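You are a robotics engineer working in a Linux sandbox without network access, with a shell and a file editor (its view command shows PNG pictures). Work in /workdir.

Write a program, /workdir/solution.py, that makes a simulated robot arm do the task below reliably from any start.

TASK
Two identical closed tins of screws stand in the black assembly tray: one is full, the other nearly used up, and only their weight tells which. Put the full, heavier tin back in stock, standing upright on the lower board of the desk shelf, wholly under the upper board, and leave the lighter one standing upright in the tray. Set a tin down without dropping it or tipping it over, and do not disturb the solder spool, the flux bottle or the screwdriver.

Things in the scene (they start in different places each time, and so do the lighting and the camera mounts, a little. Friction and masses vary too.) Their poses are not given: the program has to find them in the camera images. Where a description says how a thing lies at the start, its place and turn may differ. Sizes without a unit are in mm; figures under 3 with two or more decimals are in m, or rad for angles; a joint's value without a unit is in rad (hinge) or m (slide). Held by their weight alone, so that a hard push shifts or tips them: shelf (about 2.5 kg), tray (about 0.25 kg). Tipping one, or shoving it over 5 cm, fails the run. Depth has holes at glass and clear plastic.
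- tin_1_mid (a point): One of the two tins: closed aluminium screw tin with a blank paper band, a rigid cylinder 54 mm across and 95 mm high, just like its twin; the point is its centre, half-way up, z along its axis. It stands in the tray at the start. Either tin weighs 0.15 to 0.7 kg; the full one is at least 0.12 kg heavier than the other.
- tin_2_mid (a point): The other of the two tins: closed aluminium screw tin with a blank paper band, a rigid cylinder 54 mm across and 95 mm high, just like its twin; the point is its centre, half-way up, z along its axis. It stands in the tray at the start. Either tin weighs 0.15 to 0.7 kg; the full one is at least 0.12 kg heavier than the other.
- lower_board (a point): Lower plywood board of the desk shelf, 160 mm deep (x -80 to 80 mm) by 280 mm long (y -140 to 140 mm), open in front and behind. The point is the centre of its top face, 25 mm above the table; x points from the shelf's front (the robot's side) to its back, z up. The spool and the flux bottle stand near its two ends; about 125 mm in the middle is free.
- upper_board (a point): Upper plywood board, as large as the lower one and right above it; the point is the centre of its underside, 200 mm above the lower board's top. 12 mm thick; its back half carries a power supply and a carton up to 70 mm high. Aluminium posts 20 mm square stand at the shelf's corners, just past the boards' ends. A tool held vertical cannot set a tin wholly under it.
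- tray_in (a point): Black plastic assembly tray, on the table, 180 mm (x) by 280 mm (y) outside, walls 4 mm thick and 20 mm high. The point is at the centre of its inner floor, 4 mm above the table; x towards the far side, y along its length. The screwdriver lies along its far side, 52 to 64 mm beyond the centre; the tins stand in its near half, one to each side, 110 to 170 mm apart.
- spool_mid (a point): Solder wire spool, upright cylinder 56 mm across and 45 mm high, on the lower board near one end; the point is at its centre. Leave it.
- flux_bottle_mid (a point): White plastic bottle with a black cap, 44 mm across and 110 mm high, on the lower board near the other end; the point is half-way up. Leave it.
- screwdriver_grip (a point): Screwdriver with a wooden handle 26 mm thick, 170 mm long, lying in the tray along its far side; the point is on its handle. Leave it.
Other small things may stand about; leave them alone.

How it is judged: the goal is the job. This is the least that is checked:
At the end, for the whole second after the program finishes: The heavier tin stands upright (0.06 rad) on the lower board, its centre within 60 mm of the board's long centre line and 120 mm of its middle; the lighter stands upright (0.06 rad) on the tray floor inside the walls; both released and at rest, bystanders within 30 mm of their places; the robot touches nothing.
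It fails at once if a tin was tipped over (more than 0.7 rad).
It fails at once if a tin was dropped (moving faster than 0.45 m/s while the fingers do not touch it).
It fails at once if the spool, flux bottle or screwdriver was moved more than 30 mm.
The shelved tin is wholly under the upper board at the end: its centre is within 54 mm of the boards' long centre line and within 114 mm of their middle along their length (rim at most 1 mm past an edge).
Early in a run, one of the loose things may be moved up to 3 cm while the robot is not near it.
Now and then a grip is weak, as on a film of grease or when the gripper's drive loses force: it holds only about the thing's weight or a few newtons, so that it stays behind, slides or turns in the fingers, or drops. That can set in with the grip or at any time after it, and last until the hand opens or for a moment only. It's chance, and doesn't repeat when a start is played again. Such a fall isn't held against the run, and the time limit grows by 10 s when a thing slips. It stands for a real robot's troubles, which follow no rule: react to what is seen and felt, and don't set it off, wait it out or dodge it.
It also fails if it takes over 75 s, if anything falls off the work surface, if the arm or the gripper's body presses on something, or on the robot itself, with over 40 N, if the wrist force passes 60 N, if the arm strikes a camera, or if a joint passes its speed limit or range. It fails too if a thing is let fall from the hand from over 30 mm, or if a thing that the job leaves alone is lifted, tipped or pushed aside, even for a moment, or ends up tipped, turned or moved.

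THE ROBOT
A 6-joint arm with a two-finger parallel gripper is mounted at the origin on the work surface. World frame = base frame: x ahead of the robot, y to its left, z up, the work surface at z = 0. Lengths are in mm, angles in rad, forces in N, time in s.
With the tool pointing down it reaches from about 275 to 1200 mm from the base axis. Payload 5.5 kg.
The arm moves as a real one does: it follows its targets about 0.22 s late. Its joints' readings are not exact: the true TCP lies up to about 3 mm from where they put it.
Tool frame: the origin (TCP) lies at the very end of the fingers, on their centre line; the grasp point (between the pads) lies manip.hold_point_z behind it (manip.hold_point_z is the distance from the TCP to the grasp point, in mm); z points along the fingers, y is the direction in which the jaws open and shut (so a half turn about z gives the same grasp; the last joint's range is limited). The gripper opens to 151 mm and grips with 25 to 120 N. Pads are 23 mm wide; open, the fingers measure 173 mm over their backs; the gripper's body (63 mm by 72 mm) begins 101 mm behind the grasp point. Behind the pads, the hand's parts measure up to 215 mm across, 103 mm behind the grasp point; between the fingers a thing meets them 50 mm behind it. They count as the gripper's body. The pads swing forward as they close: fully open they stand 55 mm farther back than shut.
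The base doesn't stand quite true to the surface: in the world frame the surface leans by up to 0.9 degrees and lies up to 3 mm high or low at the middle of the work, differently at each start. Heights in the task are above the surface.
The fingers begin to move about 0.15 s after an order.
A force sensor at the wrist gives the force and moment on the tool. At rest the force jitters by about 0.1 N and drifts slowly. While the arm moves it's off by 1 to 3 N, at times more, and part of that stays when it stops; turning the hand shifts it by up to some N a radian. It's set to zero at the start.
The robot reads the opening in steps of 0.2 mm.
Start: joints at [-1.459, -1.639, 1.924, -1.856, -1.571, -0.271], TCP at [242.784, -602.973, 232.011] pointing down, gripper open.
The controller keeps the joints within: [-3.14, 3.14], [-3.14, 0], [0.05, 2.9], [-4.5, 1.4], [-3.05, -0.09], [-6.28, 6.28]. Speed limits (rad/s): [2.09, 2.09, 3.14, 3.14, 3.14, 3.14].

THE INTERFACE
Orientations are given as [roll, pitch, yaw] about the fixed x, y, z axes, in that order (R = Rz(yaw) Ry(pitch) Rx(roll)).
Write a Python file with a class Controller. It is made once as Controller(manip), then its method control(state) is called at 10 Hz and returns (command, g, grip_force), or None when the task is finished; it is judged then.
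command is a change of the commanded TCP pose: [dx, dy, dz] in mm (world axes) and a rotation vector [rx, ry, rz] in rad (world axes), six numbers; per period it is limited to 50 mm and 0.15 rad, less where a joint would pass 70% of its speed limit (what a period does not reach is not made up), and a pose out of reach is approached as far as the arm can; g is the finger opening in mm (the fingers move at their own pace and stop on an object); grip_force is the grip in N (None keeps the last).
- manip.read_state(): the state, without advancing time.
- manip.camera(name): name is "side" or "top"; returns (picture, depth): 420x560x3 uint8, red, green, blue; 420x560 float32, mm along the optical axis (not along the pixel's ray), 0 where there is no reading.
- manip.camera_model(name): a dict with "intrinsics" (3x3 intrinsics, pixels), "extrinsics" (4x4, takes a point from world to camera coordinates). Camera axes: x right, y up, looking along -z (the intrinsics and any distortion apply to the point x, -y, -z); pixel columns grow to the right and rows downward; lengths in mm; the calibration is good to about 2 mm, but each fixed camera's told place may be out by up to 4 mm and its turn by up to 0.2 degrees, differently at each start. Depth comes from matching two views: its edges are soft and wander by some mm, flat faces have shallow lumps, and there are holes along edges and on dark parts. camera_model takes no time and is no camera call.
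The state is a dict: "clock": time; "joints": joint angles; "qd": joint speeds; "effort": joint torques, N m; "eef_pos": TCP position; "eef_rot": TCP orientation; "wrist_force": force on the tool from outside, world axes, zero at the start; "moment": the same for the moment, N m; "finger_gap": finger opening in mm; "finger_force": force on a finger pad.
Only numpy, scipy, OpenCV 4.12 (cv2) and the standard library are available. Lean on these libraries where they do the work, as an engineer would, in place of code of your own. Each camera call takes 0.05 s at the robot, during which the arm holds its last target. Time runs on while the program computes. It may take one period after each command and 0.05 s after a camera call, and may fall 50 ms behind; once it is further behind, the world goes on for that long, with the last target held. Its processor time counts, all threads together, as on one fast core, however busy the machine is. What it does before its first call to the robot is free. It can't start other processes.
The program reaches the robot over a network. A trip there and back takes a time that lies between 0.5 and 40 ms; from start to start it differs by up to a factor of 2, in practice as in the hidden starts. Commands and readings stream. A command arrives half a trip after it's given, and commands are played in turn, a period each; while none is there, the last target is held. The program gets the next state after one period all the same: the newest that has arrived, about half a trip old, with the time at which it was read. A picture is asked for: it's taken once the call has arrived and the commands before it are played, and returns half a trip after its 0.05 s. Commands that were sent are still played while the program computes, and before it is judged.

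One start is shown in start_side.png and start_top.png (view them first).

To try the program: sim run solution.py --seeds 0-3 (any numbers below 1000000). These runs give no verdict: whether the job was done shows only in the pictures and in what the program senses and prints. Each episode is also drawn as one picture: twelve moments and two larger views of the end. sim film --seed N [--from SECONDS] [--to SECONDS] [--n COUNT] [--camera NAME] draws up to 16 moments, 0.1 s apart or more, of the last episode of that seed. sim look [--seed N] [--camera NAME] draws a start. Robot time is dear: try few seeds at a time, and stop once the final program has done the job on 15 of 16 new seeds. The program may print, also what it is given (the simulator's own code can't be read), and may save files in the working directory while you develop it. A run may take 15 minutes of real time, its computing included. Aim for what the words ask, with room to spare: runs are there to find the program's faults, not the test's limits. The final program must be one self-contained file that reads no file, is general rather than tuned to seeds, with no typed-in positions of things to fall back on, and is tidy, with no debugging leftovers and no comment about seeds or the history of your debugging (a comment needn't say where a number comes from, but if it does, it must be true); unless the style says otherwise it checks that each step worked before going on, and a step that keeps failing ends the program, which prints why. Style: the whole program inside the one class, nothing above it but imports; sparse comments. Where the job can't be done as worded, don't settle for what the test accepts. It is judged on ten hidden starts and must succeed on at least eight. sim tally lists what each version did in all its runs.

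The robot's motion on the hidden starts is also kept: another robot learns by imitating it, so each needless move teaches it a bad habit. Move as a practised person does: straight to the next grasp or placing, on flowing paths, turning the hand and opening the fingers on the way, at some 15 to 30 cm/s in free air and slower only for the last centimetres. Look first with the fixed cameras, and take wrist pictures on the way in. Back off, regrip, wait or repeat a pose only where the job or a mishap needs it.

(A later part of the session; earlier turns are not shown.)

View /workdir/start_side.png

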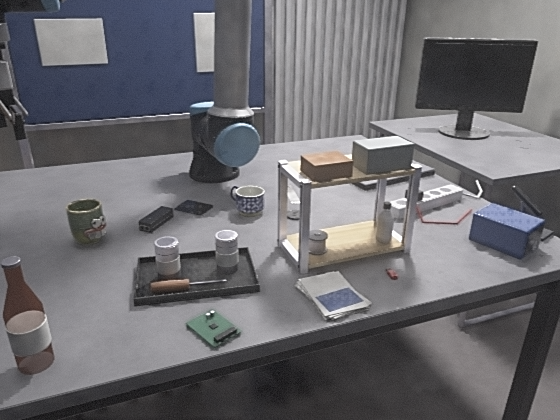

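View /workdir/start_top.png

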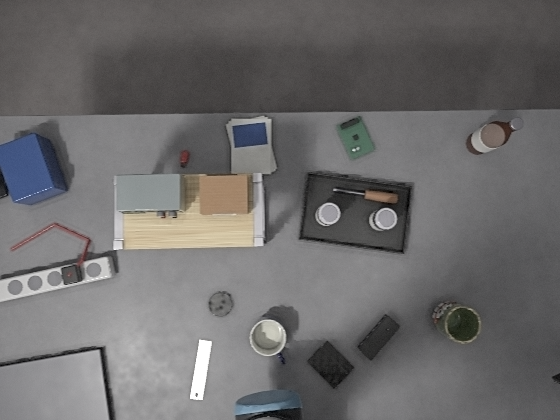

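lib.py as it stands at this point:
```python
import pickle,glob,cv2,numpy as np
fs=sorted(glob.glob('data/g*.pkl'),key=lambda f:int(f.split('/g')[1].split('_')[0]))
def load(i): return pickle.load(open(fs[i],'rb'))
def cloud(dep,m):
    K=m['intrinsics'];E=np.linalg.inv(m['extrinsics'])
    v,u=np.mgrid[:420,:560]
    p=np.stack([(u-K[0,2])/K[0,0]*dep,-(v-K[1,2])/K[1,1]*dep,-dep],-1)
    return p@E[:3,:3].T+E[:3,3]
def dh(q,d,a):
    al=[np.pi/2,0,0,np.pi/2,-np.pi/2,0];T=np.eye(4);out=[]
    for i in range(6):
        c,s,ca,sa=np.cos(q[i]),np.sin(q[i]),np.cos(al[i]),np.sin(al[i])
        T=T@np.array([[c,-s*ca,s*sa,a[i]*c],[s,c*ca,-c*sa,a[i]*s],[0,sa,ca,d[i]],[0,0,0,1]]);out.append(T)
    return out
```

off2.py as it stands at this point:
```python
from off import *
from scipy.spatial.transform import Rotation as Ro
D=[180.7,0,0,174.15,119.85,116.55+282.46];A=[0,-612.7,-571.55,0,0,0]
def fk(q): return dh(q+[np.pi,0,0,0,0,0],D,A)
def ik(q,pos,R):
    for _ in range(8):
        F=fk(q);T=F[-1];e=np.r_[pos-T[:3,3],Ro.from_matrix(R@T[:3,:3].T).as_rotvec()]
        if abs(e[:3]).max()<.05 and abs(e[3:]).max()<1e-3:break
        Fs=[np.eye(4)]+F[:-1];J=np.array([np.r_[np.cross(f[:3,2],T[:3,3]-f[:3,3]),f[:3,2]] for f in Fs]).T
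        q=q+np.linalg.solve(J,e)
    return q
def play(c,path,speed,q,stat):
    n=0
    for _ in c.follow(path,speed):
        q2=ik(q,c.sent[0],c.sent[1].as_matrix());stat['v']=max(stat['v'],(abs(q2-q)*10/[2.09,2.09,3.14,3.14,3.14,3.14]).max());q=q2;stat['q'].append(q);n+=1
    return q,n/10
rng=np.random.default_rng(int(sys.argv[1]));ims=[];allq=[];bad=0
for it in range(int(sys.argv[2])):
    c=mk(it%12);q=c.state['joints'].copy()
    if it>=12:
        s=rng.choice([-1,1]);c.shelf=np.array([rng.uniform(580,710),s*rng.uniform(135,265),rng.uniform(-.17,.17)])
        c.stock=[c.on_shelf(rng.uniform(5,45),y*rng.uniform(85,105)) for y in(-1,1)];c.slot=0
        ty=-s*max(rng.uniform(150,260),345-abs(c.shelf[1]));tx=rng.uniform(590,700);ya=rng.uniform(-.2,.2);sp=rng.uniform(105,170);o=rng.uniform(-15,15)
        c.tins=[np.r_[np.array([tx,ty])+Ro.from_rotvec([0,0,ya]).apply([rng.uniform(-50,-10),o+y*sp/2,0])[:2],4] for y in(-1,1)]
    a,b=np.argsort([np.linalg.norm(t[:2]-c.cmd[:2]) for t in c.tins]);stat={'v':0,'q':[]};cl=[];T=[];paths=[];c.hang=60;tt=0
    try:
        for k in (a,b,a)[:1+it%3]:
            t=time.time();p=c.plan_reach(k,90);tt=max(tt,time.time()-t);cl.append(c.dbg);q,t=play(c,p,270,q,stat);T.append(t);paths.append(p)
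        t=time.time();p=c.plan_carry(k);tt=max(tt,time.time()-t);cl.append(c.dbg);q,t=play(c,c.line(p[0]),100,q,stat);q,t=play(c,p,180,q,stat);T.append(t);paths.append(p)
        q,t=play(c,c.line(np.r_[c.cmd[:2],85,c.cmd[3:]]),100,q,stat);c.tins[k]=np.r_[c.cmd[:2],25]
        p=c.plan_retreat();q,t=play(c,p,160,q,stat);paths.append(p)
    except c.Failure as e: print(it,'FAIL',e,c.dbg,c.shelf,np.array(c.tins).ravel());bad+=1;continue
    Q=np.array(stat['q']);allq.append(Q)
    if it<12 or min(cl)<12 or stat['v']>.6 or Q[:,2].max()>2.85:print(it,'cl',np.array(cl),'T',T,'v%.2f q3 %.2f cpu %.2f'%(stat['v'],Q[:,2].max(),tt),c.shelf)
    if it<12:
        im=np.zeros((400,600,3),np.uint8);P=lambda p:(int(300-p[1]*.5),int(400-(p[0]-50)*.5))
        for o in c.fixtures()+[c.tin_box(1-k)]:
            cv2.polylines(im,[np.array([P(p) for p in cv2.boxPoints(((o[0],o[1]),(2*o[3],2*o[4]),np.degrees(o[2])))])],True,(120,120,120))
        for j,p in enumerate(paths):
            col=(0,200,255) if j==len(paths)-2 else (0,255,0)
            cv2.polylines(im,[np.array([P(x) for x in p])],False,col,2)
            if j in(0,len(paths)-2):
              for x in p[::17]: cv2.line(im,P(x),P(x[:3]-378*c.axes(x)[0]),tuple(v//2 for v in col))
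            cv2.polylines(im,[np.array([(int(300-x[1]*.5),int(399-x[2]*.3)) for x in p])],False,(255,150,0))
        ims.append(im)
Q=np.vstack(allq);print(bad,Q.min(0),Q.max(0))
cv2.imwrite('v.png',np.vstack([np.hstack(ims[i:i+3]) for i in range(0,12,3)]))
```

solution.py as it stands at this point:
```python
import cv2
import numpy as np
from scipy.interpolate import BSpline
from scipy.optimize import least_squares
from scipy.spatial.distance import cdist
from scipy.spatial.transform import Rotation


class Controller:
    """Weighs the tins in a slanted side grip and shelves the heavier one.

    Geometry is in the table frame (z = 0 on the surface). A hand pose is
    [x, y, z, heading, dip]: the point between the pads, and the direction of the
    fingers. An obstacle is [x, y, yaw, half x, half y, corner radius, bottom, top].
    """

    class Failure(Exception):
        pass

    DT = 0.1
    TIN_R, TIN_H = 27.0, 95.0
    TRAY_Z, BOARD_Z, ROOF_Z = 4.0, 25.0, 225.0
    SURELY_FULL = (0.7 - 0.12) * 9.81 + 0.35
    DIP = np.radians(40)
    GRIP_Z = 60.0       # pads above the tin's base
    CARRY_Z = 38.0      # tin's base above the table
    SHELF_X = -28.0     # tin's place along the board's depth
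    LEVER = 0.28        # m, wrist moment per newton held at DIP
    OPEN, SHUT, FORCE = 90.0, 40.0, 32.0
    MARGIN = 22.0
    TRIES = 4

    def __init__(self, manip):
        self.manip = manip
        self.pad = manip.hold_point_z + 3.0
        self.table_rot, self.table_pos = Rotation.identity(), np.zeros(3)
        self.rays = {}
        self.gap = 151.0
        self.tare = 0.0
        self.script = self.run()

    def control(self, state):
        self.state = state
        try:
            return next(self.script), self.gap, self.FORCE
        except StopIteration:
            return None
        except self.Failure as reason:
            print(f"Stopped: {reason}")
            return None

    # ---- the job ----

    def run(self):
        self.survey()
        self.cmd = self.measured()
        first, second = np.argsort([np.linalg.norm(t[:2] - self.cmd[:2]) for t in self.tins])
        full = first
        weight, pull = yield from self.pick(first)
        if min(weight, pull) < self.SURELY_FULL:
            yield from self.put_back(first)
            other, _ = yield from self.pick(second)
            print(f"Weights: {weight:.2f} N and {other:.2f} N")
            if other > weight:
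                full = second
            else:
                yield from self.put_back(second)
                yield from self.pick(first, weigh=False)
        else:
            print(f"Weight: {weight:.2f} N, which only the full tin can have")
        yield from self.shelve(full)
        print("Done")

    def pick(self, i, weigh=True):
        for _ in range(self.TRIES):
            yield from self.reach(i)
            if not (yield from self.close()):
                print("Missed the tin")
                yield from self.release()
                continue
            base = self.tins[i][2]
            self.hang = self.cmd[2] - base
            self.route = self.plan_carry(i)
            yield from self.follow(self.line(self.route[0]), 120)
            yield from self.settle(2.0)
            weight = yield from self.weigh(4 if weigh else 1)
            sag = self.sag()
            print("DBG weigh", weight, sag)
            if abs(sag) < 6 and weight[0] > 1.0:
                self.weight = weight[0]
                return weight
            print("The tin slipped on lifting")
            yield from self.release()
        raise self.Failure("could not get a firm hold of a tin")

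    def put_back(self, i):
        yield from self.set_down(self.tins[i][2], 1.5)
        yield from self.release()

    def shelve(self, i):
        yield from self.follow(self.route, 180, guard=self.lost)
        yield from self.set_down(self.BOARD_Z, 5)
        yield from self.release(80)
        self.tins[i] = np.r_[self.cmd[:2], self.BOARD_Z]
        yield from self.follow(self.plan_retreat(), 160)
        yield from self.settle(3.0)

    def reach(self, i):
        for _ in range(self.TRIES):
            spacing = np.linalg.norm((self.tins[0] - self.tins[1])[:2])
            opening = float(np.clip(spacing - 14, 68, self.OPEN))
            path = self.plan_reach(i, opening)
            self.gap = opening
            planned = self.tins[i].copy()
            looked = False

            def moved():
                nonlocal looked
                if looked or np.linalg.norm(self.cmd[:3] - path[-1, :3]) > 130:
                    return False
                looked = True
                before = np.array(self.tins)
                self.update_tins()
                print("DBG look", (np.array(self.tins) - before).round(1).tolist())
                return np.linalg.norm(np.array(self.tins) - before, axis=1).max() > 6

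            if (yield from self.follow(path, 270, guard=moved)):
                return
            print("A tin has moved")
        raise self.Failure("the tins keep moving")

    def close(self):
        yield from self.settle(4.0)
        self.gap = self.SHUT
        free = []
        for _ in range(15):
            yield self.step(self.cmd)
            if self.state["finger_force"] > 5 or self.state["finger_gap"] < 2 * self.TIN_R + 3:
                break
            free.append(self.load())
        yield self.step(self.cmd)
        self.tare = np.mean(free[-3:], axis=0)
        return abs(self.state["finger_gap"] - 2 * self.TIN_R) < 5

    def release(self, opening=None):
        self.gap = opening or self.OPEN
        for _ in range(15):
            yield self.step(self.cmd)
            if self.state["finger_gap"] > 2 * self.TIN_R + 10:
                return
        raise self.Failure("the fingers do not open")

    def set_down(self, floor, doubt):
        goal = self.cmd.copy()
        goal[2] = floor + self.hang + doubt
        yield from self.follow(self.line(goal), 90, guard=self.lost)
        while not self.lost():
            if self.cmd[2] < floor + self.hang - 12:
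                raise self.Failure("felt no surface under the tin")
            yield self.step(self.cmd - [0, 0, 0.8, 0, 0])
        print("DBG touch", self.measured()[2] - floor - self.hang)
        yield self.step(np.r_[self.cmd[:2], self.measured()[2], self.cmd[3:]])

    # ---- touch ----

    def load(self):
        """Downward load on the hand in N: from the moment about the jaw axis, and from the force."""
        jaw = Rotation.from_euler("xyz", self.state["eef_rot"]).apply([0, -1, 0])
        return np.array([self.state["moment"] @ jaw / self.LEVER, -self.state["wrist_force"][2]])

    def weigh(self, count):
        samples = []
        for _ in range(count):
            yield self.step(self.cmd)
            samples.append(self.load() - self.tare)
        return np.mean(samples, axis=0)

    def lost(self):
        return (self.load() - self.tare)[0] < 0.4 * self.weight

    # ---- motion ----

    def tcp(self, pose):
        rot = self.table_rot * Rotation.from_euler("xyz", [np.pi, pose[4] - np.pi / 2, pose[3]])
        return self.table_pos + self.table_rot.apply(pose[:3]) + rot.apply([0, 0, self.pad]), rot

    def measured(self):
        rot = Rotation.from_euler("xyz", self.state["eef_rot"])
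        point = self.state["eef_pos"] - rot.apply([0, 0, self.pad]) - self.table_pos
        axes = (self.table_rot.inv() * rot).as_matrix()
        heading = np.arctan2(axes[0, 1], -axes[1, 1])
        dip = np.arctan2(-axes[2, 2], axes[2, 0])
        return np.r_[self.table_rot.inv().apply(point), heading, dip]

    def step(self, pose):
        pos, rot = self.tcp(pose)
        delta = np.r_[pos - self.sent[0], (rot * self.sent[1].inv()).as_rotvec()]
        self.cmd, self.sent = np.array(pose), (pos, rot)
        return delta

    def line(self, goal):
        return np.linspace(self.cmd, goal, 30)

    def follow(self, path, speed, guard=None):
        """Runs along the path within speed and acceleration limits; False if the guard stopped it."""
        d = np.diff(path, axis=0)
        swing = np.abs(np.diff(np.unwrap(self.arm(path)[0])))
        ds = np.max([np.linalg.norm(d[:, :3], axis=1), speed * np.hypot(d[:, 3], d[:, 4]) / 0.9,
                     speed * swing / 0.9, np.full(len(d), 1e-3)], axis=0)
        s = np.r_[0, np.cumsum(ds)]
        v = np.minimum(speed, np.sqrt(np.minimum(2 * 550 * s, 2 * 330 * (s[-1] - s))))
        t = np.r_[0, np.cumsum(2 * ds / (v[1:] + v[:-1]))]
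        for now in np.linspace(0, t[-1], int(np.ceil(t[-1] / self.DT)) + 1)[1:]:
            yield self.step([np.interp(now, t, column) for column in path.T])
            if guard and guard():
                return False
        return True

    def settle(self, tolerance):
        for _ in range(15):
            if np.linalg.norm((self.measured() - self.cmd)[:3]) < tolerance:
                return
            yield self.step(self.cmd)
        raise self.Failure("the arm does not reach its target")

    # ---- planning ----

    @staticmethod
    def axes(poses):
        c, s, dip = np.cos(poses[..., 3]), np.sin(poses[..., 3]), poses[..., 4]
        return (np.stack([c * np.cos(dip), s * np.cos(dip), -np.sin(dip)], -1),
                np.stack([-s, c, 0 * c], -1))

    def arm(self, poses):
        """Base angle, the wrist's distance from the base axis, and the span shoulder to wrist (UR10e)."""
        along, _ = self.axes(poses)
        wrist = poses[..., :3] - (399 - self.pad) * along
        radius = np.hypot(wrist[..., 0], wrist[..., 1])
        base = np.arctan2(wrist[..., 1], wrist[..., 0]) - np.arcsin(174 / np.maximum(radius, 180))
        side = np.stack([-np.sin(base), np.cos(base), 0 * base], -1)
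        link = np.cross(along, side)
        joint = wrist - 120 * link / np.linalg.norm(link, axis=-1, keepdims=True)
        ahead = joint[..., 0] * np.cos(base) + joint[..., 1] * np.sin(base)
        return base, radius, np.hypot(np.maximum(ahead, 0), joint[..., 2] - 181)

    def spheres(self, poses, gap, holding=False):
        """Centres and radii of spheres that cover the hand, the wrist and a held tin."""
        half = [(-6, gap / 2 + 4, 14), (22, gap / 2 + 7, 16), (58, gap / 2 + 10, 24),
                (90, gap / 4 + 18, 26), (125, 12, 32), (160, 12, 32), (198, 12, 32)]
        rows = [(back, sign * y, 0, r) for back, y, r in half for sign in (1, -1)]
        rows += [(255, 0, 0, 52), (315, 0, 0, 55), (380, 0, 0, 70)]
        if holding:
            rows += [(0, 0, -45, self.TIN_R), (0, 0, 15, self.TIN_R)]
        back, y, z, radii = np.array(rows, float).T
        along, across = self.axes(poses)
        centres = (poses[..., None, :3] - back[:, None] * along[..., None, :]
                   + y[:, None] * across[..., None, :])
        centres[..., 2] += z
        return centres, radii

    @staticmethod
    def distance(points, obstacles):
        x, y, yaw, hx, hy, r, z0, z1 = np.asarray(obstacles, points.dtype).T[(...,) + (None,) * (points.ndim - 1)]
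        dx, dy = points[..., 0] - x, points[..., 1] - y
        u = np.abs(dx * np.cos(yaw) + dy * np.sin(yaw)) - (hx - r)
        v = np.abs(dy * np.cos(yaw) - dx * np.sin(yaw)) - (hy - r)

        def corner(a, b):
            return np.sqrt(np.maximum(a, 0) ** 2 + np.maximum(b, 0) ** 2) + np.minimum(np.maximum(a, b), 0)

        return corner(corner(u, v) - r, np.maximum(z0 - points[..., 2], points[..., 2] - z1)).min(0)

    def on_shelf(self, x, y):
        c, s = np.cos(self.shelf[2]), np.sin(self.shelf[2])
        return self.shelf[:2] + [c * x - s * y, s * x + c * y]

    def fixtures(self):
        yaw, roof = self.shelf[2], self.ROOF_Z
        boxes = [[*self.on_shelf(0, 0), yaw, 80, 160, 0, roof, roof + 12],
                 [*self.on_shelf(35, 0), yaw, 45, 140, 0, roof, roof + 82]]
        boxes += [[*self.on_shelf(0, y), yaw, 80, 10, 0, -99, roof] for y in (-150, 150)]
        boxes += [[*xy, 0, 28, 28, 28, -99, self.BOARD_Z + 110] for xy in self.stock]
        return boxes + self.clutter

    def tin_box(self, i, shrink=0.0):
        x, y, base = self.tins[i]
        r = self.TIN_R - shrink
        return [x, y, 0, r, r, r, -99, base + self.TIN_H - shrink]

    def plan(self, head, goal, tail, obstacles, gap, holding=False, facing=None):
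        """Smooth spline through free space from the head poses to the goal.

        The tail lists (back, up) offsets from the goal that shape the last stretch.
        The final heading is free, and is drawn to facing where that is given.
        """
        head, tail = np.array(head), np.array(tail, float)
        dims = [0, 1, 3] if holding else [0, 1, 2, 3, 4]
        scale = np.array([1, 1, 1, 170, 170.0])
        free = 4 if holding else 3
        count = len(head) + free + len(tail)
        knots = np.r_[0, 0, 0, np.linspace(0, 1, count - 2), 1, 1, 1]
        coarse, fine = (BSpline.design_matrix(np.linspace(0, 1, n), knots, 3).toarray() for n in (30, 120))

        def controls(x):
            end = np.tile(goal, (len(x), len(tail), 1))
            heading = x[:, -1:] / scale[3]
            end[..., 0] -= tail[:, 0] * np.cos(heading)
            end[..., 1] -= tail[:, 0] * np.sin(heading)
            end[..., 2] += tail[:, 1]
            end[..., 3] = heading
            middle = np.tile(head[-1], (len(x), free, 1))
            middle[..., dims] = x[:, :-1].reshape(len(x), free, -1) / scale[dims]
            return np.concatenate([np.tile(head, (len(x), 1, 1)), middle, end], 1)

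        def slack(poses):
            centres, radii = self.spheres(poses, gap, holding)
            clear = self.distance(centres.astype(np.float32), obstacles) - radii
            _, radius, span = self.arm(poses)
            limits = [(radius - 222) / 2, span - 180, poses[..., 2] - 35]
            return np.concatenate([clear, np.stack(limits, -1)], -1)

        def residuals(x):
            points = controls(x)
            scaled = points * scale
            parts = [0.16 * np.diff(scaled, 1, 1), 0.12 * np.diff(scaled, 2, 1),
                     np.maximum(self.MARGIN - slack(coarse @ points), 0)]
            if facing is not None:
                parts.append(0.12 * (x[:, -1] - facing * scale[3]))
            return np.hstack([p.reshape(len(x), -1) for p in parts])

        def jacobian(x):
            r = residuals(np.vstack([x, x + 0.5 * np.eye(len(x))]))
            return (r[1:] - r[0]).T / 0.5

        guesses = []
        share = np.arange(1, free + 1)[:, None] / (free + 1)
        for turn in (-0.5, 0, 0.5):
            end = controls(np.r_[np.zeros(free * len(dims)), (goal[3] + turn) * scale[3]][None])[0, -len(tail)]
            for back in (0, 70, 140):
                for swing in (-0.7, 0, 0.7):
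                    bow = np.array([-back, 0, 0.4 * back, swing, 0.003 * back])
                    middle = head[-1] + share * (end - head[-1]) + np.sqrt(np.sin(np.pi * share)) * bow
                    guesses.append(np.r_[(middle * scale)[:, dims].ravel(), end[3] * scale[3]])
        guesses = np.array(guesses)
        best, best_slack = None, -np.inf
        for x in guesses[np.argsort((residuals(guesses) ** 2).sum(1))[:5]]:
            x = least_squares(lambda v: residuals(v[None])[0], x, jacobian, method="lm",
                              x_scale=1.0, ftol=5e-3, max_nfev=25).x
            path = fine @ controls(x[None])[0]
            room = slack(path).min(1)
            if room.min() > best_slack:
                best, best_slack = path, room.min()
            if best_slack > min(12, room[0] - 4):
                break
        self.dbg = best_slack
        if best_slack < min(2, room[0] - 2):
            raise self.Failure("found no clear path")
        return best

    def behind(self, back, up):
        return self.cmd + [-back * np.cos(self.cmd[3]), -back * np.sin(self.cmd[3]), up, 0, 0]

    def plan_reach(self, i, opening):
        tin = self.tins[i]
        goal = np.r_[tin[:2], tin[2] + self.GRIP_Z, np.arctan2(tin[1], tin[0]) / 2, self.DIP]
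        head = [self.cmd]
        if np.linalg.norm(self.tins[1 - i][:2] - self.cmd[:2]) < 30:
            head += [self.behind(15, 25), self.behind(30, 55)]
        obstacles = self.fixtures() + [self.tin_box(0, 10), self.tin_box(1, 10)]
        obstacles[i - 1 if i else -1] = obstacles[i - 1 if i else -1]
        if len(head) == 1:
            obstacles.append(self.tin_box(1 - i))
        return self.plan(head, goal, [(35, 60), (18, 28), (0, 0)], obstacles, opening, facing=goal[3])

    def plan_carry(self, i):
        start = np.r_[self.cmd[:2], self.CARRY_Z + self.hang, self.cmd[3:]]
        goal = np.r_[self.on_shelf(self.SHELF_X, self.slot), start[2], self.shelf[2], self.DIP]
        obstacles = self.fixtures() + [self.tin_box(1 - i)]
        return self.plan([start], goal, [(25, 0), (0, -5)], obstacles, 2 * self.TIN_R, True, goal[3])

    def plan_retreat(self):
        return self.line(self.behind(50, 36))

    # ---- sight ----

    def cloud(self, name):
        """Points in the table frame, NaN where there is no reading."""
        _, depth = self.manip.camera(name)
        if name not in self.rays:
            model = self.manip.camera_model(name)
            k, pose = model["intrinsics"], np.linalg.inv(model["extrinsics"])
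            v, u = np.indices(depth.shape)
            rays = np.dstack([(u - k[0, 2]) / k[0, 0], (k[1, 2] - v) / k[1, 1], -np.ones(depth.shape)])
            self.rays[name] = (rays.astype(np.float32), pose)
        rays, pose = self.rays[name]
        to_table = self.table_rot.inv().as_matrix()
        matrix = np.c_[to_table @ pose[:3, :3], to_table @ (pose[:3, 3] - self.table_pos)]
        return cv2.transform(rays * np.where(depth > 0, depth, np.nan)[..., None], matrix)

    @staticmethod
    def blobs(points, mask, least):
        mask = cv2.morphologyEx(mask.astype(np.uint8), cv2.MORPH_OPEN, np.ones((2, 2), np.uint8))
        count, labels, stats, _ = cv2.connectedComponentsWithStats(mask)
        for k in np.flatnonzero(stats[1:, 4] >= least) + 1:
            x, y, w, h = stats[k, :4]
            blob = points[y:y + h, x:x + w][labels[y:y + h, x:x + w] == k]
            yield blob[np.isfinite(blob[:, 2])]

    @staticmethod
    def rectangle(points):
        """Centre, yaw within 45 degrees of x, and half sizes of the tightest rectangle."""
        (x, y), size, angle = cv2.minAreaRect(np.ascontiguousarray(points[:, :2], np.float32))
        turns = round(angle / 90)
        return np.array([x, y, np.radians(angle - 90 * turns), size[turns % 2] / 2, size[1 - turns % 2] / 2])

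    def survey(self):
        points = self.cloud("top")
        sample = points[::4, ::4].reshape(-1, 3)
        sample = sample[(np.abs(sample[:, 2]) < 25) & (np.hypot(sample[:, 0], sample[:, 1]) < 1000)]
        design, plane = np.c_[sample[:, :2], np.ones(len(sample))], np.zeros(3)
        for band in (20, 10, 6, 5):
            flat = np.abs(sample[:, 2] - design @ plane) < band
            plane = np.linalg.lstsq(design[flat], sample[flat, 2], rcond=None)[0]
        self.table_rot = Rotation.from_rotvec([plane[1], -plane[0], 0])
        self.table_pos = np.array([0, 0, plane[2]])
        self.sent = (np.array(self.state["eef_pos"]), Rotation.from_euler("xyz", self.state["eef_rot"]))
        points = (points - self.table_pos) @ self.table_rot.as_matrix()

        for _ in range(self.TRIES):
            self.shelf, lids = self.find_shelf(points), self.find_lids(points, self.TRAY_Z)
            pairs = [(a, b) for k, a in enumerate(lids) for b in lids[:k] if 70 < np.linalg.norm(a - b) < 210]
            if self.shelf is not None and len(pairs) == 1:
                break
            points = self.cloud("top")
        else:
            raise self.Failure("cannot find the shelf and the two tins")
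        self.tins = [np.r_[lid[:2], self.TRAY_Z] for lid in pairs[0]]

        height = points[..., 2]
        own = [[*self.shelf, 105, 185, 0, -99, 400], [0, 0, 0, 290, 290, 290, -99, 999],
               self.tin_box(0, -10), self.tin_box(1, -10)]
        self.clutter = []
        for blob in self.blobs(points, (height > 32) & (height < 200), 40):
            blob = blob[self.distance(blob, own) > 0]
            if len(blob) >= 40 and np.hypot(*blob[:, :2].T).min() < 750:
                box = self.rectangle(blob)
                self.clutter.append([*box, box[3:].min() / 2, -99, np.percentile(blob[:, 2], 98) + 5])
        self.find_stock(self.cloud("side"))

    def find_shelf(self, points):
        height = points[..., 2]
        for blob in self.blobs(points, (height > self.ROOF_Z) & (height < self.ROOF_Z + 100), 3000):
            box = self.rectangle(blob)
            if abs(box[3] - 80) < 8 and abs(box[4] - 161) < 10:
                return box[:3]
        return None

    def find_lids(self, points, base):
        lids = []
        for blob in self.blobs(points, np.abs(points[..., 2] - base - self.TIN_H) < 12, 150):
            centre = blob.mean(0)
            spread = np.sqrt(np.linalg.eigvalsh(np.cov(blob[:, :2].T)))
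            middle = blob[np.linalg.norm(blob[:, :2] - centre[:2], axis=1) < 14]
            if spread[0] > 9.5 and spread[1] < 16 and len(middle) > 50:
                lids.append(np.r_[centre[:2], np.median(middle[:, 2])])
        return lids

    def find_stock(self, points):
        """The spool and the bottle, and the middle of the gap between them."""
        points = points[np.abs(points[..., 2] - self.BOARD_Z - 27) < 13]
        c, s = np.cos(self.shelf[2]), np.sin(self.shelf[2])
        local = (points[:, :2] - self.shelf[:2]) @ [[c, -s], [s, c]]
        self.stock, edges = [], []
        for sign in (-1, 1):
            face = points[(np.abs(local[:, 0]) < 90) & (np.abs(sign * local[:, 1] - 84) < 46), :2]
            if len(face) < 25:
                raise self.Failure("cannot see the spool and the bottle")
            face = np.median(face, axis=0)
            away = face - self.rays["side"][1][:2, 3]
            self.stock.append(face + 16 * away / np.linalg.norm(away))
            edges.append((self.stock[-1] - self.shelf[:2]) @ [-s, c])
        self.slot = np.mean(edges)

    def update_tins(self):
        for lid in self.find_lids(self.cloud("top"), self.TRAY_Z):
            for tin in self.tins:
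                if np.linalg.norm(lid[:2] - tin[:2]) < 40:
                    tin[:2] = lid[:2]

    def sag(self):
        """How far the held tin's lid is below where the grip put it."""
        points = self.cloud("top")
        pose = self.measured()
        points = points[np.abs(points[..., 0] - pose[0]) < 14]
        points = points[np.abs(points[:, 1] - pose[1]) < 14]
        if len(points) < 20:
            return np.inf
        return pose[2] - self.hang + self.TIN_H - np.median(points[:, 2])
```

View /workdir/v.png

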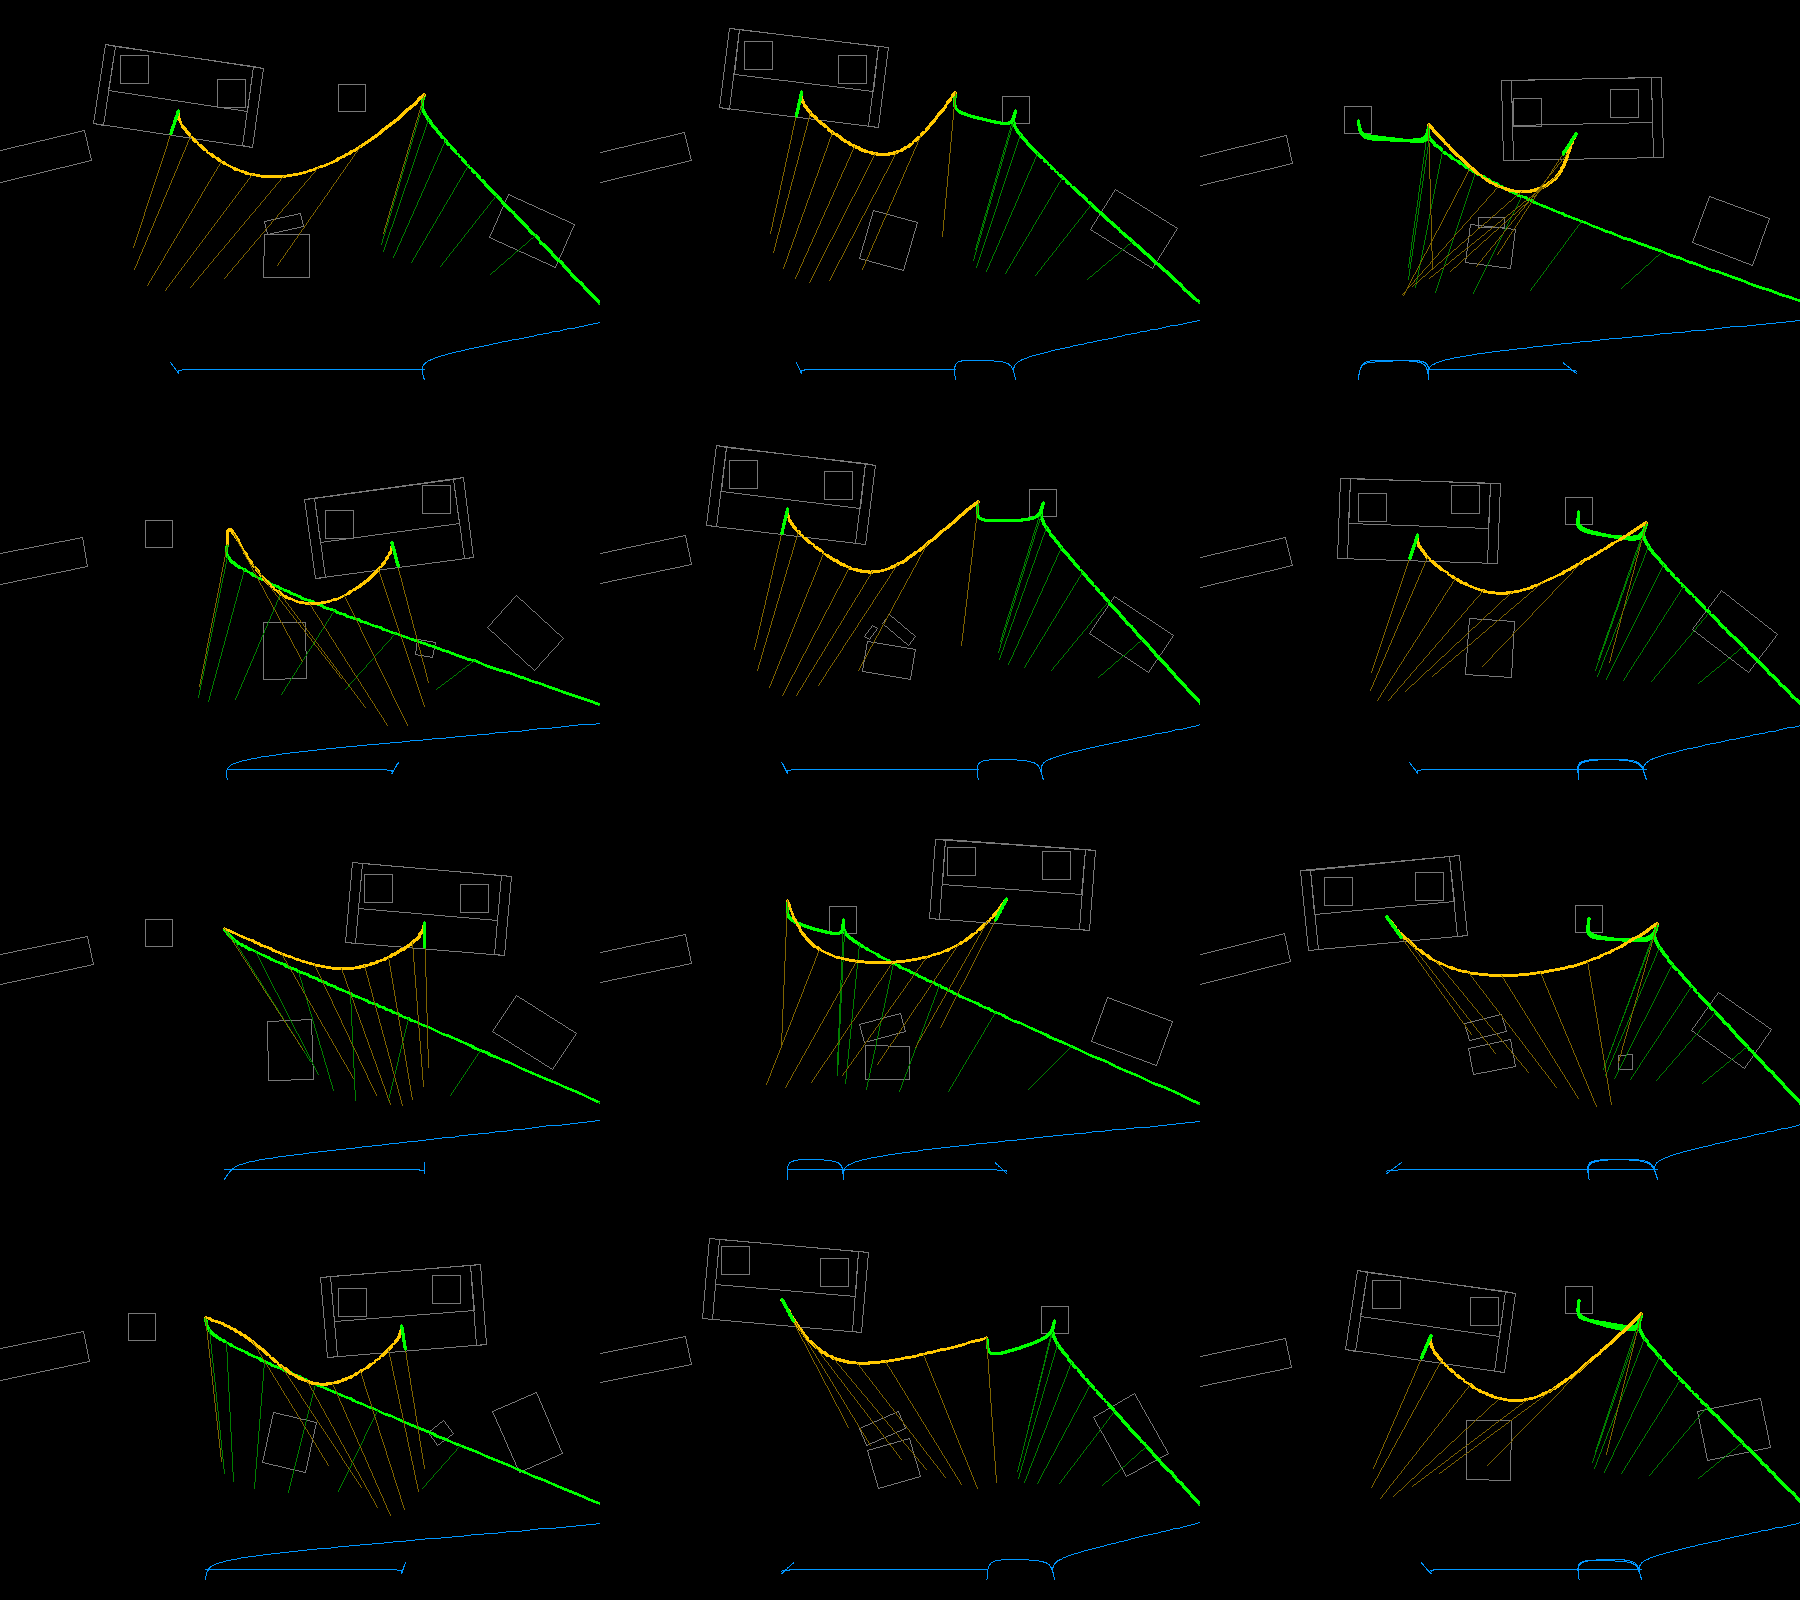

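```bash
cd /workdir; cat > ed.py <<'E'
import re
s=open('solution.py').read()
def sub(a,b):
    global s
    assert s.count(a)==1,(s.count(a),a); s=s.replace(a,b)
def between(a,b,new):
    global s
    i=s.index(a);j=s.index(b,i) if b else len(s); s=s[:i]+new+s[j:]
E
cat > e.py <<'E'
from ed import *
import ed
between('    def run(self):','    # ---- touch ----','''    def run(self):
        self.survey()
        self.cmd = self.measured()
        full, light = np.argsort([np.linalg.norm(t[:2] - self.cmd[:2]) for t in self.tins])
        first = yield from self.pick(full)
        if first.min() > self.SURELY_FULL:
            print(f"The tin weighs {first[0]:.2f} N, which only the full one can")
        else:
            yield from self.put_back(full)
            second = yield from self.pick(light)
            print(f"The tins weigh {first[0]:.2f} N and {second[0]:.2f} N")
            if second[0] > first[0]:
                full, light = light, full
            else:
                yield from self.put_back(light)
                yield from self.pick(full, samples=1)
        yield from self.shelve(full)
        if not self.spot(self.tins[light][:2], 20):
            raise self.Failure("the light tin is not standing in its place")
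        print("Done")

    def pick(self, i, samples=4):
        """Grips a tin, lifts it to carrying height and returns its weight."""
        for _ in range(self.TRIES):
            yield from self.reach(i)
            if (yield from self.close()):
                self.hang = self.cmd[2] - self.tins[i][2]
                self.route = self.plan_carry(i)
                yield from self.follow(self.line(self.route[0]), 120)
                yield from self.settle(2.5)
                if samples > 1:
                    self.update_shelf()
                weight = yield from self.weigh(samples)
                sag = self.sag(i)
                print("DBG weigh", weight, sag)
                self.weight = weight[0]
                if self.weight > 1.0 and self.gripping() and sag < 7:
                    return weight
                print("The tin slipped on lifting")
                if self.weight > 1.0 and self.gripping():
                    yield from self.set_down(self.tins[i][2] + min(sag, 30), 6)
            yield from self.release()
            yield from self.relocate(i)
        raise self.Failure("could not get a firm hold of a tin")

    def put_back(self, i):
        yield from self.set_down(self.tins[i][2], 1.0)
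        yield from self.release()

    def shelve(self, i):
        for _ in range(self.TRIES):
            if (yield from self.carry(i)):
                yield from self.set_down(self.BOARD_Z, 4.0)
            yield from self.release(80)
            self.tins[i][:2] = self.cmd[:2]
            if self.in_stock(self.cmd):
                yield from self.follow(self.line(self.behind(0.9)), 160)
                yield from self.settle(5.0)
            yield from self.relocate(i)
            if self.in_stock(self.tins[i]) and self.tins[i][2] == self.BOARD_Z:
                return
            yield from self.pick(i, samples=1)
        raise self.Failure("could not bring the tin onto the shelf")

    def carry(self, i):
        """Takes the held tin to its place; False if it had to be left on the way."""
        if np.abs(self.on_shelf(self.SHELF_X, self.slot) - self.route[-1, :2]).max() > 5:
            self.route = self.plan_carry(i)
        for _ in range(self.TRIES):
            looked = False

            def slipped():
                nonlocal looked
                if self.lost():
                    return True
                x, y = self.in_shelf(self.cmd)
                if looked or abs(y - self.slot) > 150 or x < -175:
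                    return False
                looked = True
                sag = self.sag(i)
                print("DBG sag", sag)
                return sag > 6

            if (yield from self.follow(self.route, 190, slipped)):
                return True
            print("The tin slipped on the way")
            yield from self.halt()
            weight = yield from self.weigh(2)
            sag = self.sag(i)
            print("DBG slip", weight, sag)
            if weight[0] < 0.75 * self.weight or not self.gripping():
                return False
            self.hang += np.clip(sag, 0, 30)
            if self.hang > self.GRIP_Z + 20:
                yield from self.set_down(0, 20)
                return False
            self.route = self.plan_carry(i)
            yield from self.follow(self.line(self.route[0]), 120)
        raise self.Failure("the tin keeps slipping")

    def reach(self, i):
        for _ in range(self.TRIES):
            spacing = np.linalg.norm((self.tins[0] - self.tins[1])[:2])
            self.gap = float(np.clip(spacing - 14, 68, self.OPEN))
            path = self.plan_reach(i)
            looked = np.linalg.norm(path[0, :3] - path[-1, :3]) < 60

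            def moved():
                nonlocal looked
                if looked or np.linalg.norm(self.cmd[:3] - path[-1, :3]) > 120:
                    return False
                looked = True
                return self.update_tins() > 5

            if (yield from self.follow(path, 270, moved)):
                return
            print("A tin has moved")
        raise self.Failure("the tins keep moving")

    def relocate(self, i):
        """Finds a tin that the hand has just let go of."""
        for _ in range(self.TRIES):
            if self.spot(self.tins[i][:2], 90, i):
                return
            yield from self.follow(self.line(self.behind(0.35)), 120)
            yield from self.settle(3.0)
        raise self.Failure("lost sight of a tin, or it has fallen over")

    def close(self):
        yield from self.settle(5.0)
        self.gap = self.SHUT
        free = [self.load()]
        for _ in range(15):
            yield self.step(self.cmd)
            if self.state["finger_force"] > 5 or self.state["finger_gap"] < 2 * self.TIN_R + 3:
                break
            free.append(self.load())
        yield self.step(self.cmd)
        self.tare = np.mean(free[-3:], axis=0)
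        return self.gripping()

    def release(self, opening=None):
        self.gap = min(opening or self.OPEN, self.opening)
        for _ in range(15):
            yield self.step(self.cmd)
            if self.state["finger_gap"] > 2 * self.TIN_R + 10:
                return
        raise self.Failure("the fingers do not open")

    def set_down(self, floor, doubt):
        """Lowers the tin to just above the floor, then creeps down until the floor bears it."""
        goal = self.cmd.copy()
        goal[2] = min(goal[2], floor + self.hang + doubt)
        yield from self.follow(self.line(goal), 90, self.lost)
        while not self.lost():
            if self.cmd[2] < floor + self.hang - 14:
                raise self.Failure("felt no surface under the tin")
            yield self.step(self.cmd - [0, 0, 0.8, 0, 0])
        print("DBG touch", self.measured()[2] - floor - self.hang)
        yield self.step(np.r_[self.cmd[:2], self.measured()[2], self.cmd[3:]])

''')
sub('''            self.gap = float(np.clip(spacing''','''            self.gap = self.opening = float(np.clip(spacing''')
between('    def lost(self):','    # ---- motion','''    def gripping(self):
        return abs(self.state["finger_gap"] - 2 * self.TIN_R) < 5

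    def lost(self):
        """The tin's weight has left the hand, or something is in the way."""
        load = (self.load() - self.tare)[0]
        return (load < 0.45 * self.weight or not self.gripping()
                or np.linalg.norm(self.state["wrist_force"][:2]) > 12)

''')
between('''        v = np.minimum(speed, np.sqrt''','        t = np.r_','''        bend = np.linalg.norm(np.diff(d[:, :3] / ds[:, None], axis=0), axis=1) / ds[1:]
        cap = np.r_[0, np.minimum(speed ** 2, 650 / (bend + 1e-9)), 0]
        ahead = s - s[:, None]
        v = np.sqrt((cap + 2 * np.where(ahead > 0, 350 * ahead, -550 * ahead)).min(1))
''')
sub('''    def settle(self''','''    def halt(self):
        """Cancels the motion that is still under way."""
        here = self.measured()
        share = min(1.0, 45 / (np.linalg.norm((here - self.cmd)[:3]) + 1e-9),
                    0.1 / (abs(here[3] - self.cmd[3]) + 1e-9))
        yield self.step(self.cmd + share * (here - self.cmd))
        for _ in range(4):
            yield self.step(here)

    def settle(self''')
sub('''    def fixtures(self):''','''    def in_shelf(self, point):
        c, s = np.cos(self.shelf[2]), np.sin(self.shelf[2])
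        return (point[..., :2] - self.shelf[:2]) @ [[c, -s], [s, c]]

    def in_stock(self, point):
        return np.all(np.abs(self.in_shelf(point)) < [45, 100])

    def fixtures(self):''')
sub('dims = [0, 1, 3] if holding else [0, 1, 2, 3, 4]','dims = [0, 1, 2, 3] if holding else [0, 1, 2, 3, 4]')
sub('scale = np.array([1, 1, 1, 170, 170.0])','scale = np.array([1, 1, 3 if holding else 1, 170, 170.0])')
sub('limits = [(radius - 222) / 2, span - 180, poses[..., 2] - 35]','''lowest = head[0, 2] - 5 if holding else self.GRIP_Z - 5
            limits = [(radius - 222) / 2, span - 180, self.MARGIN + 3 * (poses[..., 2] - lowest)]''')
sub('''bow = np.array([-back, 0, 0.4 * back, swing, 0.003 * back])''','''bow = np.array([-back, 0, 0 if holding else 0.4 * back, swing, 0.003 * back])''')
between('    def behind(self','    # ---- sight','''    def behind(self, share):
        """The pose a share of the way out along the lane by which the fingers leave a tin."""
        back, up = share * self.LANE
        return self.cmd + [-back * np.cos(self.cmd[3]), -back * np.sin(self.cmd[3]), up, 0, 0]

    def plan_reach(self, i):
        tin = self.tins[i]
        goal = np.r_[tin[:2], tin[2] + self.GRIP_Z, np.arctan2(tin[1], tin[0]) / 2, self.DIP]
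        offsets = [np.linalg.norm(t[:2] - self.cmd[:2]) for t in self.tins]
        if offsets[i] < 14:
            return self.line(np.r_[goal[:3], self.cmd[3:]])
        head = [self.cmd]
        if min(offsets) < 45 and self.cmd[2] < goal[2] + 50:
            head += [self.behind(share) for share in (0.3, 0.6, 0.9)]
        obstacles = self.fixtures() + [self.tin_box(i, 10), self.tin_box(1 - i, 10 * (offsets[1 - i] < 45))]
        return self.plan(head, goal, np.outer([1, 2 / 3, 1 / 3, 0], self.LANE), obstacles, self.gap, goal[3])

    def plan_carry(self, i):
        start = np.r_[self.cmd[:2], self.CARRY_Z + self.hang, self.cmd[3:]]
        goal = np.r_[self.on_shelf(self.SHELF_X, self.slot), start[2], self.shelf[2], self.DIP]
        obstacles = self.fixtures() + [self.tin_box(1 - i)]
        return self.plan([start], goal, [(25, 0), (0, -4)], obstacles, 2 * self.TIN_R, goal[3], True)

''')
sub('obstacles, gap, holding=False, facing=None):','obstacles, gap, facing, holding=False):')
sub('''is drawn to facing where that is given.''','''is drawn towards facing.''')
sub('''                     np.maximum(self.MARGIN - slack(coarse @ points), 0)]
            if facing is not None:
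                parts.append(0.12 * (x[:, -1] - facing * scale[3]))
''','''                     0.12 * (x[:, -1] - facing * scale[3]),
                     np.maximum(self.MARGIN - slack(coarse @ points), 0)]
''')
sub("    MARGIN = 22.0\n","    LANE = np.array([58.0, 56.0])   # back and up, into and out of a grip\n    MARGIN = 22.0\n")
sub('''self.find_lids(points, self.TRAY_Z)
''','''self.find_lids(points, self.TRAY_Z)
''')
sub('''        self.tins = [np.r_[lid[:2], self.TRAY_Z] for lid in pairs[0]]
''','''        self.tins = [np.r_[lid[:2], self.TRAY_Z] for lid in pairs[0]]
''')
sub('''        c, s = np.cos(self.shelf[2]), np.sin(self.shelf[2])
        local = (points[:, :2] - self.shelf[:2]) @ [[c, -s], [s, c]]
        self.stock, edges = [], []
''','''        local = self.in_shelf(points)
        stock = []
''')
between('''            if len(face) < 25:''',None,'''            if len(face) < 25:
                return False
            stock.append(self.axis_behind(face, 16))
        self.stock, self.slot = stock, self.in_shelf(np.array(stock))[:, 1].mean()
        return True

    def axis_behind(self, face, depth):
        """The axis of an upright cylinder from the points of it that the side camera sees."""
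        face = np.median(face[:, :2], axis=0)
        away = face - self.rays["side"][1][:2, 3]
        return face + depth * away / np.linalg.norm(away)

    def without_hand(self, points):
        centres, radii = self.spheres(self.measured(), self.state["finger_gap"])
        near = (points[..., 2] > 40) & (np.abs(points[..., 1] - centres[:, 1].mean()) < 300)
        hand = np.zeros_like(near)
        hand[near] = (cdist(points[near], centres[2:]) < radii[2:] + 5).any(1)
        points[hand] = np.nan
        return points

    def update_tins(self):
        """Looks at the tins again and returns the farthest that one has moved."""
        moved = 0.0
        for lid in self.find_lids(self.without_hand(self.cloud("top")), self.TRAY_Z):
            for tin in self.tins:
                shift = np.linalg.norm(lid[:2] - tin[:2])
                print("DBG look", shift) if shift < 45 else None
                if 5 < shift < 45:
                    tin[:2], moved = lid[:2], max(moved, shift)
        return moved

    def update_shelf(self):
        self.find_stock(self.cloud("side"))

    def spot(self, near, radius, i=None):
        """Looks for a standing tin close to a place, and records it as tin i."""
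        x, y = self.in_shelf(near)
        if x > -105 and abs(y) < 140:
            points = self.without_hand(self.cloud("side"))
            points = points[np.linalg.norm(points[..., :2] - near, axis=-1) < 50]
            face = points[np.abs(points[:, 2] - self.BOARD_Z - 55) < 20]
            lid = points[np.abs(points[:, 2] - self.BOARD_Z - self.TIN_H) < 8]
            found = [np.r_[self.axis_behind(face, 21), self.BOARD_Z]] if min(len(face), len(lid)) > 25 else []
        else:
            lids = self.find_lids(self.without_hand(self.cloud("top")), self.TRAY_Z)
            found = [lid - [0, 0, self.TIN_H] for lid in lids if np.linalg.norm(lid[:2] - near) < radius]
        print("DBG spot", near, found, self.in_shelf(np.array(found)) if found else None)
        if found and i is not None:
            self.tins[i] = min(found, key=lambda tin: np.linalg.norm(tin[:2] - near))
        return bool(found)

    def sag(self, i):
        """How far the held tin's lid is below where the grip put it."""
        points = self.cloud("top")
        self.state = self.manip.read_state()
        pose = self.measured()
        shelf = self.find_shelf(points)
        if shelf is not None and np.linalg.norm((shelf - self.shelf) * [1, 1, 150]) > 6:
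            print("DBG shelf moved", shelf - self.shelf)
            self.shelf = shelf
        points = points[np.abs(points[..., 0] - pose[0]) < 14]
        points = points[(np.abs(points[:, 1] - pose[1]) < 14) & (points[:, 2] < self.ROOF_Z - 40)]
        if len(points) < 20:
            return 0.0
        return pose[2] - self.hang + self.TIN_H - np.median(points[:, 2])
''')
sub('''        self.find_stock(self.cloud("side"))

    def find_shelf''','''        if not any(self.find_stock(self.cloud("side")) for _ in range(self.TRIES)):
            raise self.Failure("cannot see the spool and the bottle")

    def find_shelf''')
open('solution.py','w').write(ed.s)
E
python3 e.py
sed -i 's/def fk(q): return dh(q+\[np.pi,0,0,0,0,0\],D,A)/def fk(q): return dh(q+[np.pi,0,0,0,0,np.pi\/2],D,A)/; s/p=c.plan_reach(k,90)/c.gap=90;p=c.plan_reach(k)/; s/p=c.plan_retreat()/p=c.line(c.behind(.9))/; s/if it<12 or min(cl)<12/if min(cl)<11/' off2.py
python3 - <<'E'
from lib import *
from scipy.spatial.transform import Rotation as Ro
st=load(0)['st'];print(Ro.from_euler('xyz',st['eef_rot']).as_matrix().round(2));print(dh(st['joints']+[np.pi,0,0,0,0,np.pi/2],[0]*6,[0]*6)[-1].round(2))
E
python3 off2.py 0 200 | head -50
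```

```text
[[ 0.37 -0.93 -0.  ]
 [-0.93 -0.37  0.  ]
 [-0.    0.   -1.  ]]
[[-0.37  0.93 -0.    0.  ]
 [ 0.93  0.37  0.    0.  ]
 [ 0.   -0.   -1.    0.  ]
 [ 0.    0.    0.    1.  ]]
0 cl [18.   16.76] T [3.0, 3.8] v9.97 q3 2.81 cpu 0.04 [657.95 242.3   -0.15]
1 cl [18.   18.01 18.79] T [3.0, 2.1, 2.8] v9.96 q3 2.81 cpu 0.04 [694.28 191.72  -0.12]
2 cl [18.   18.01 18.01 18.99] T [4.2, 2.1, 2.1, 2.8] v9.97 q3 2.83 cpu 0.04 [ 612.04 -164.32    0.02]
3 cl [18.   13.53] T [4.2, 3.7] v10.01 q3 2.81 cpu 0.09 [ 593.2  -178.61    0.14]
4 cl [18.   18.01 18.24] T [2.9, 2.1, 3.2] v10.00 q3 2.80 cpu 0.05 [659.62 217.53  -0.12]
5 cl [18.   18.01 18.01 19.42] T [2.8, 2.1, 2.1, 3.5] v10.00 q3 2.80 cpu 0.06 [608.11 161.75  -0.03]
6 cl [18.   20.85] T [4.0, 3.0] v9.93 q3 2.81 cpu 0.03 [ 631.47 -257.02   -0.08]
7 cl [18.   16.38 16.75] T [3.9, 2.6, 3.5] v9.95 q3 2.81 cpu 0.04 [ 680.64 -224.92   -0.07]
8 cl [18.   18.01 18.01 18.22] T [2.7, 2.1, 2.1, 3.8] v9.99 q3 2.80 cpu 0.05 [643.63 232.17   0.1 ]
9 cl [18.   19.18] T [4.1, 3.2] v9.98 q3 2.81 cpu 0.06 [ 628.02 -207.83    0.08]
10 cl [18.   18.01 19.89] T [2.7, 2.1, 3.1] v9.99 q3 2.80 cpu 0.04 [679.39 228.61  -0.09]
11 cl [18.   18.01 18.01 15.11] T [2.8, 2.1, 2.1, 3.5] v9.98 q3 2.81 cpu 0.04 [606.81 138.49  -0.14]
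12 cl [18.   13.49] T [2.9, 4.2] v9.97 q3 2.82 cpu 0.20 [615.07 140.33  -0.16]
13 cl [18.   18.01 18.48] T [2.9, 2.1, 3.2] v9.96 q3 2.82 cpu 0.04 [602.84 247.21   0.01]
14 cl [18.   18.01 18.01 17.48] T [2.8, 2.2, 2.1, 3.9] v9.96 q3 2.82 cpu 0.04 [669.5  185.56  -0.12]
15 cl [18.   18.63] T [3.0, 3.7] v10.00 q3 2.80 cpu 0.04 [630.91 250.74  -0.09]
16 cl [18.   18.01 16.21] T [3.1, 2.1, 3.4] v9.99 q3 2.80 cpu 0.07 [586.76 187.59  -0.1 ]
17 cl [18.   18.01 18.01 19.08] T [4.0, 2.2, 2.1, 2.8] v9.98 q3 2.80 cpu 0.04 [ 704.1  -199.99   -0.03]
18 cl [18.   16.93] T [2.6, 4.0] v9.96 q3 2.81 cpu 0.03 [594.94 229.77   0.15]
19 cl [18.   18.01 19.4 ] T [2.8, 2.2, 3.3] v9.97 q3 2.80 cpu 0.04 [684.24 255.06  -0.08]
20 cl [18.   18.01 18.01 14.95] T [2.8, 2.0, 2.0, 4.0] v9.98 q3 2.81 cpu 0.05 [588.59 244.37  -0.15]
21 cl [18.   17.62] T [2.7, 3.9] v10.00 q3 2.81 cpu 0.05 [652.03 240.26   0.02]
22 cl [18.   18.01 16.71] T [4.1, 2.2, 4.0] v10.01 q3 2.81 cpu 0.04 [ 585.6  -241.95   -0.03]
23 cl [18.   18.01 18.01 16.66] T [2.9, 2.1, 2.1, 3.7] v9.98 q3 2.81 cpu 0.04 [629.5  190.87  -0.  ]
24 cl [18.   19.27] T [4.0, 2.9] v9.97 q3 2.80 cpu 0.07 [ 685.6  -221.83    0.16]
25 cl [18.   18.01 20.39] T [2.9, 2.1, 2.6] v9.96 q3 2.81 cpu 0.04 [655.18 160.24   0.01]
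26 cl [18.   18.01 18.01 16.13] T [2.8, 2.1, 2.0, 3.5] v9.93 q3 2.82 cpu 0.04 [655.1  213.29   0.16]
27 cl [18.   20.74] T [4.0, 3.0] v9.98 q3 2.80 cpu 0.07 [ 698.64 -234.57    0.14]
28 cl [18.   18.01 19.16] T [3.0, 2.1, 2.5] v10.00 q3 2.80 cpu 0.05 [682.66 147.06   0.03]
29 cl [17.99 18.01 18.01 17.41] T [2.8, 2.1, 2.0, 3.1] v9.98 q3 2.79 cpu 0.03 [698.78 143.49   0.11]
30 cl [18.   16.85] T [3.0, 3.2] v9.95 q3 2.81 cpu 0.06 [683.56 164.29  -0.05]
31 cl [18.   18.01 17.24] T [4.1, 2.1, 3.5] v9.97 q3 2.80 cpu 0.04 [ 689.69 -190.13    0.16]
32 cl [15.02 18.01 18.01 16.63] T [4.3, 2.1, 2.1, 3.3] v10.00 q3 2.80 cpu 0.05 [ 589.59 -196.9    -0.02]
33 cl [18.   20.44] T [4.1, 3.0] v9.98 q3 2.80 cpu 0.06 [ 687.37 -204.18    0.11]
34 cl [18.   18.01 20.25] T [2.7, 2.2, 2.6] v9.99 q3 2.80 cpu 0.05 [653.37 197.98   0.14]
35 cl [18.   18.01 18.01 16.78] T [2.8, 2.1, 2.1, 4.0] v9.98 q3 2.81 cpu 0.05 [601.24 249.84   0.1 ]
36 cl [18.   13.88] T [2.9, 3.9] v9.97 q3 2.81 cpu 0.03 [708.96 255.09  -0.12]
37 cl [18.   18.01 18.58] T [4.1, 2.1, 3.4] v9.97 q3 2.82 cpu 0.04 [ 613.3  -144.45   -0.16]
38 cl [18.   18.01 18.01 19.62] T [4.1, 2.3, 2.1, 2.7] v9.94 q3 2.82 cpu 0.05 [ 647.58 -190.47   -0.16]
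39 cl [18.   20.66] T [3.9, 2.9] v9.98 q3 2.80 cpu 0.06 [ 669.87 -253.69    0.11]
40 cl [18.   18.01 20.37] T [2.8, 2.2, 2.7] v10.00 q3 2.80 cpu 0.06 [687.99 157.5    0.03]
41 cl [18.   18.01 18.01 19.94] T [4.0, 2.1, 2.1, 2.8] v10.01 q3 2.80 cpu 0.04 [ 609.45 -236.08   -0.11]
42 cl [18.   17.44] T [2.8, 3.7] v9.96 q3 2.82 cpu 0.03 [640.17 172.28  -0.09]
43 cl [18.   18.01 19.78] T [2.7, 2.2, 2.8] v9.97 q3 2.80 cpu 0.03 [672.51 244.73   0.06]
44 cl [18.   18.01 18.01 20.53] T [4.2, 2.1, 2.1, 2.4] v10.00 q3 2.80 cpu 0.05 [ 658.87 -159.91   -0.13]
45 cl [18.   17.05] T [2.8, 3.5] v10.00 q3 2.81 cpu 0.04 [616.03 181.93   0.03]
46 cl [18.   18.01 19.03] T [2.9, 2.1, 3.1] v10.00 q3 2.80 cpu 0.04 [659.4  184.77   0.02]
47 cl [18.   18.01 18.01 15.89] T [2.7, 2.1, 2.1, 4.2] v9.98 q3 2.82 cpu 0.03 [696.7  259.89   0.04]
48 cl [15.36  7.46] T [4.3, 3.5] v9.98 q3 2.83 cpu 0.18 [ 581.79 -191.41    0.09]
49 cl [18.   18.01 18.24] T [4.2, 2.1, 3.6] v9.97 q3 2.81 cpu 0.05 [ 646.58 -160.3     0.1 ]
Traceback (most recent call last):
  File "/workdir/off2.py", line 34, in <module>
    if min(cl)<11 or stat['v']>.6 or Q[:,2].max()>2.85:print(it,'cl',np.array(cl),'T',T,'v%.2f q3 %.2f cpu %.2f'%(stat['v'],Q[:,2].max(),tt),c.shelf)
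                                                       ~~~~~^^^^^^^^^^^^^^^^^^^^^^^^^^^^^^^^^^^^^^^^^^^^^^^^^^^^^^^^^^^^^^^^^^^^^^^^^^^^^^^^^^^^^^^^^
BrokenPipeError: [Errno 32] Broken pipe
```

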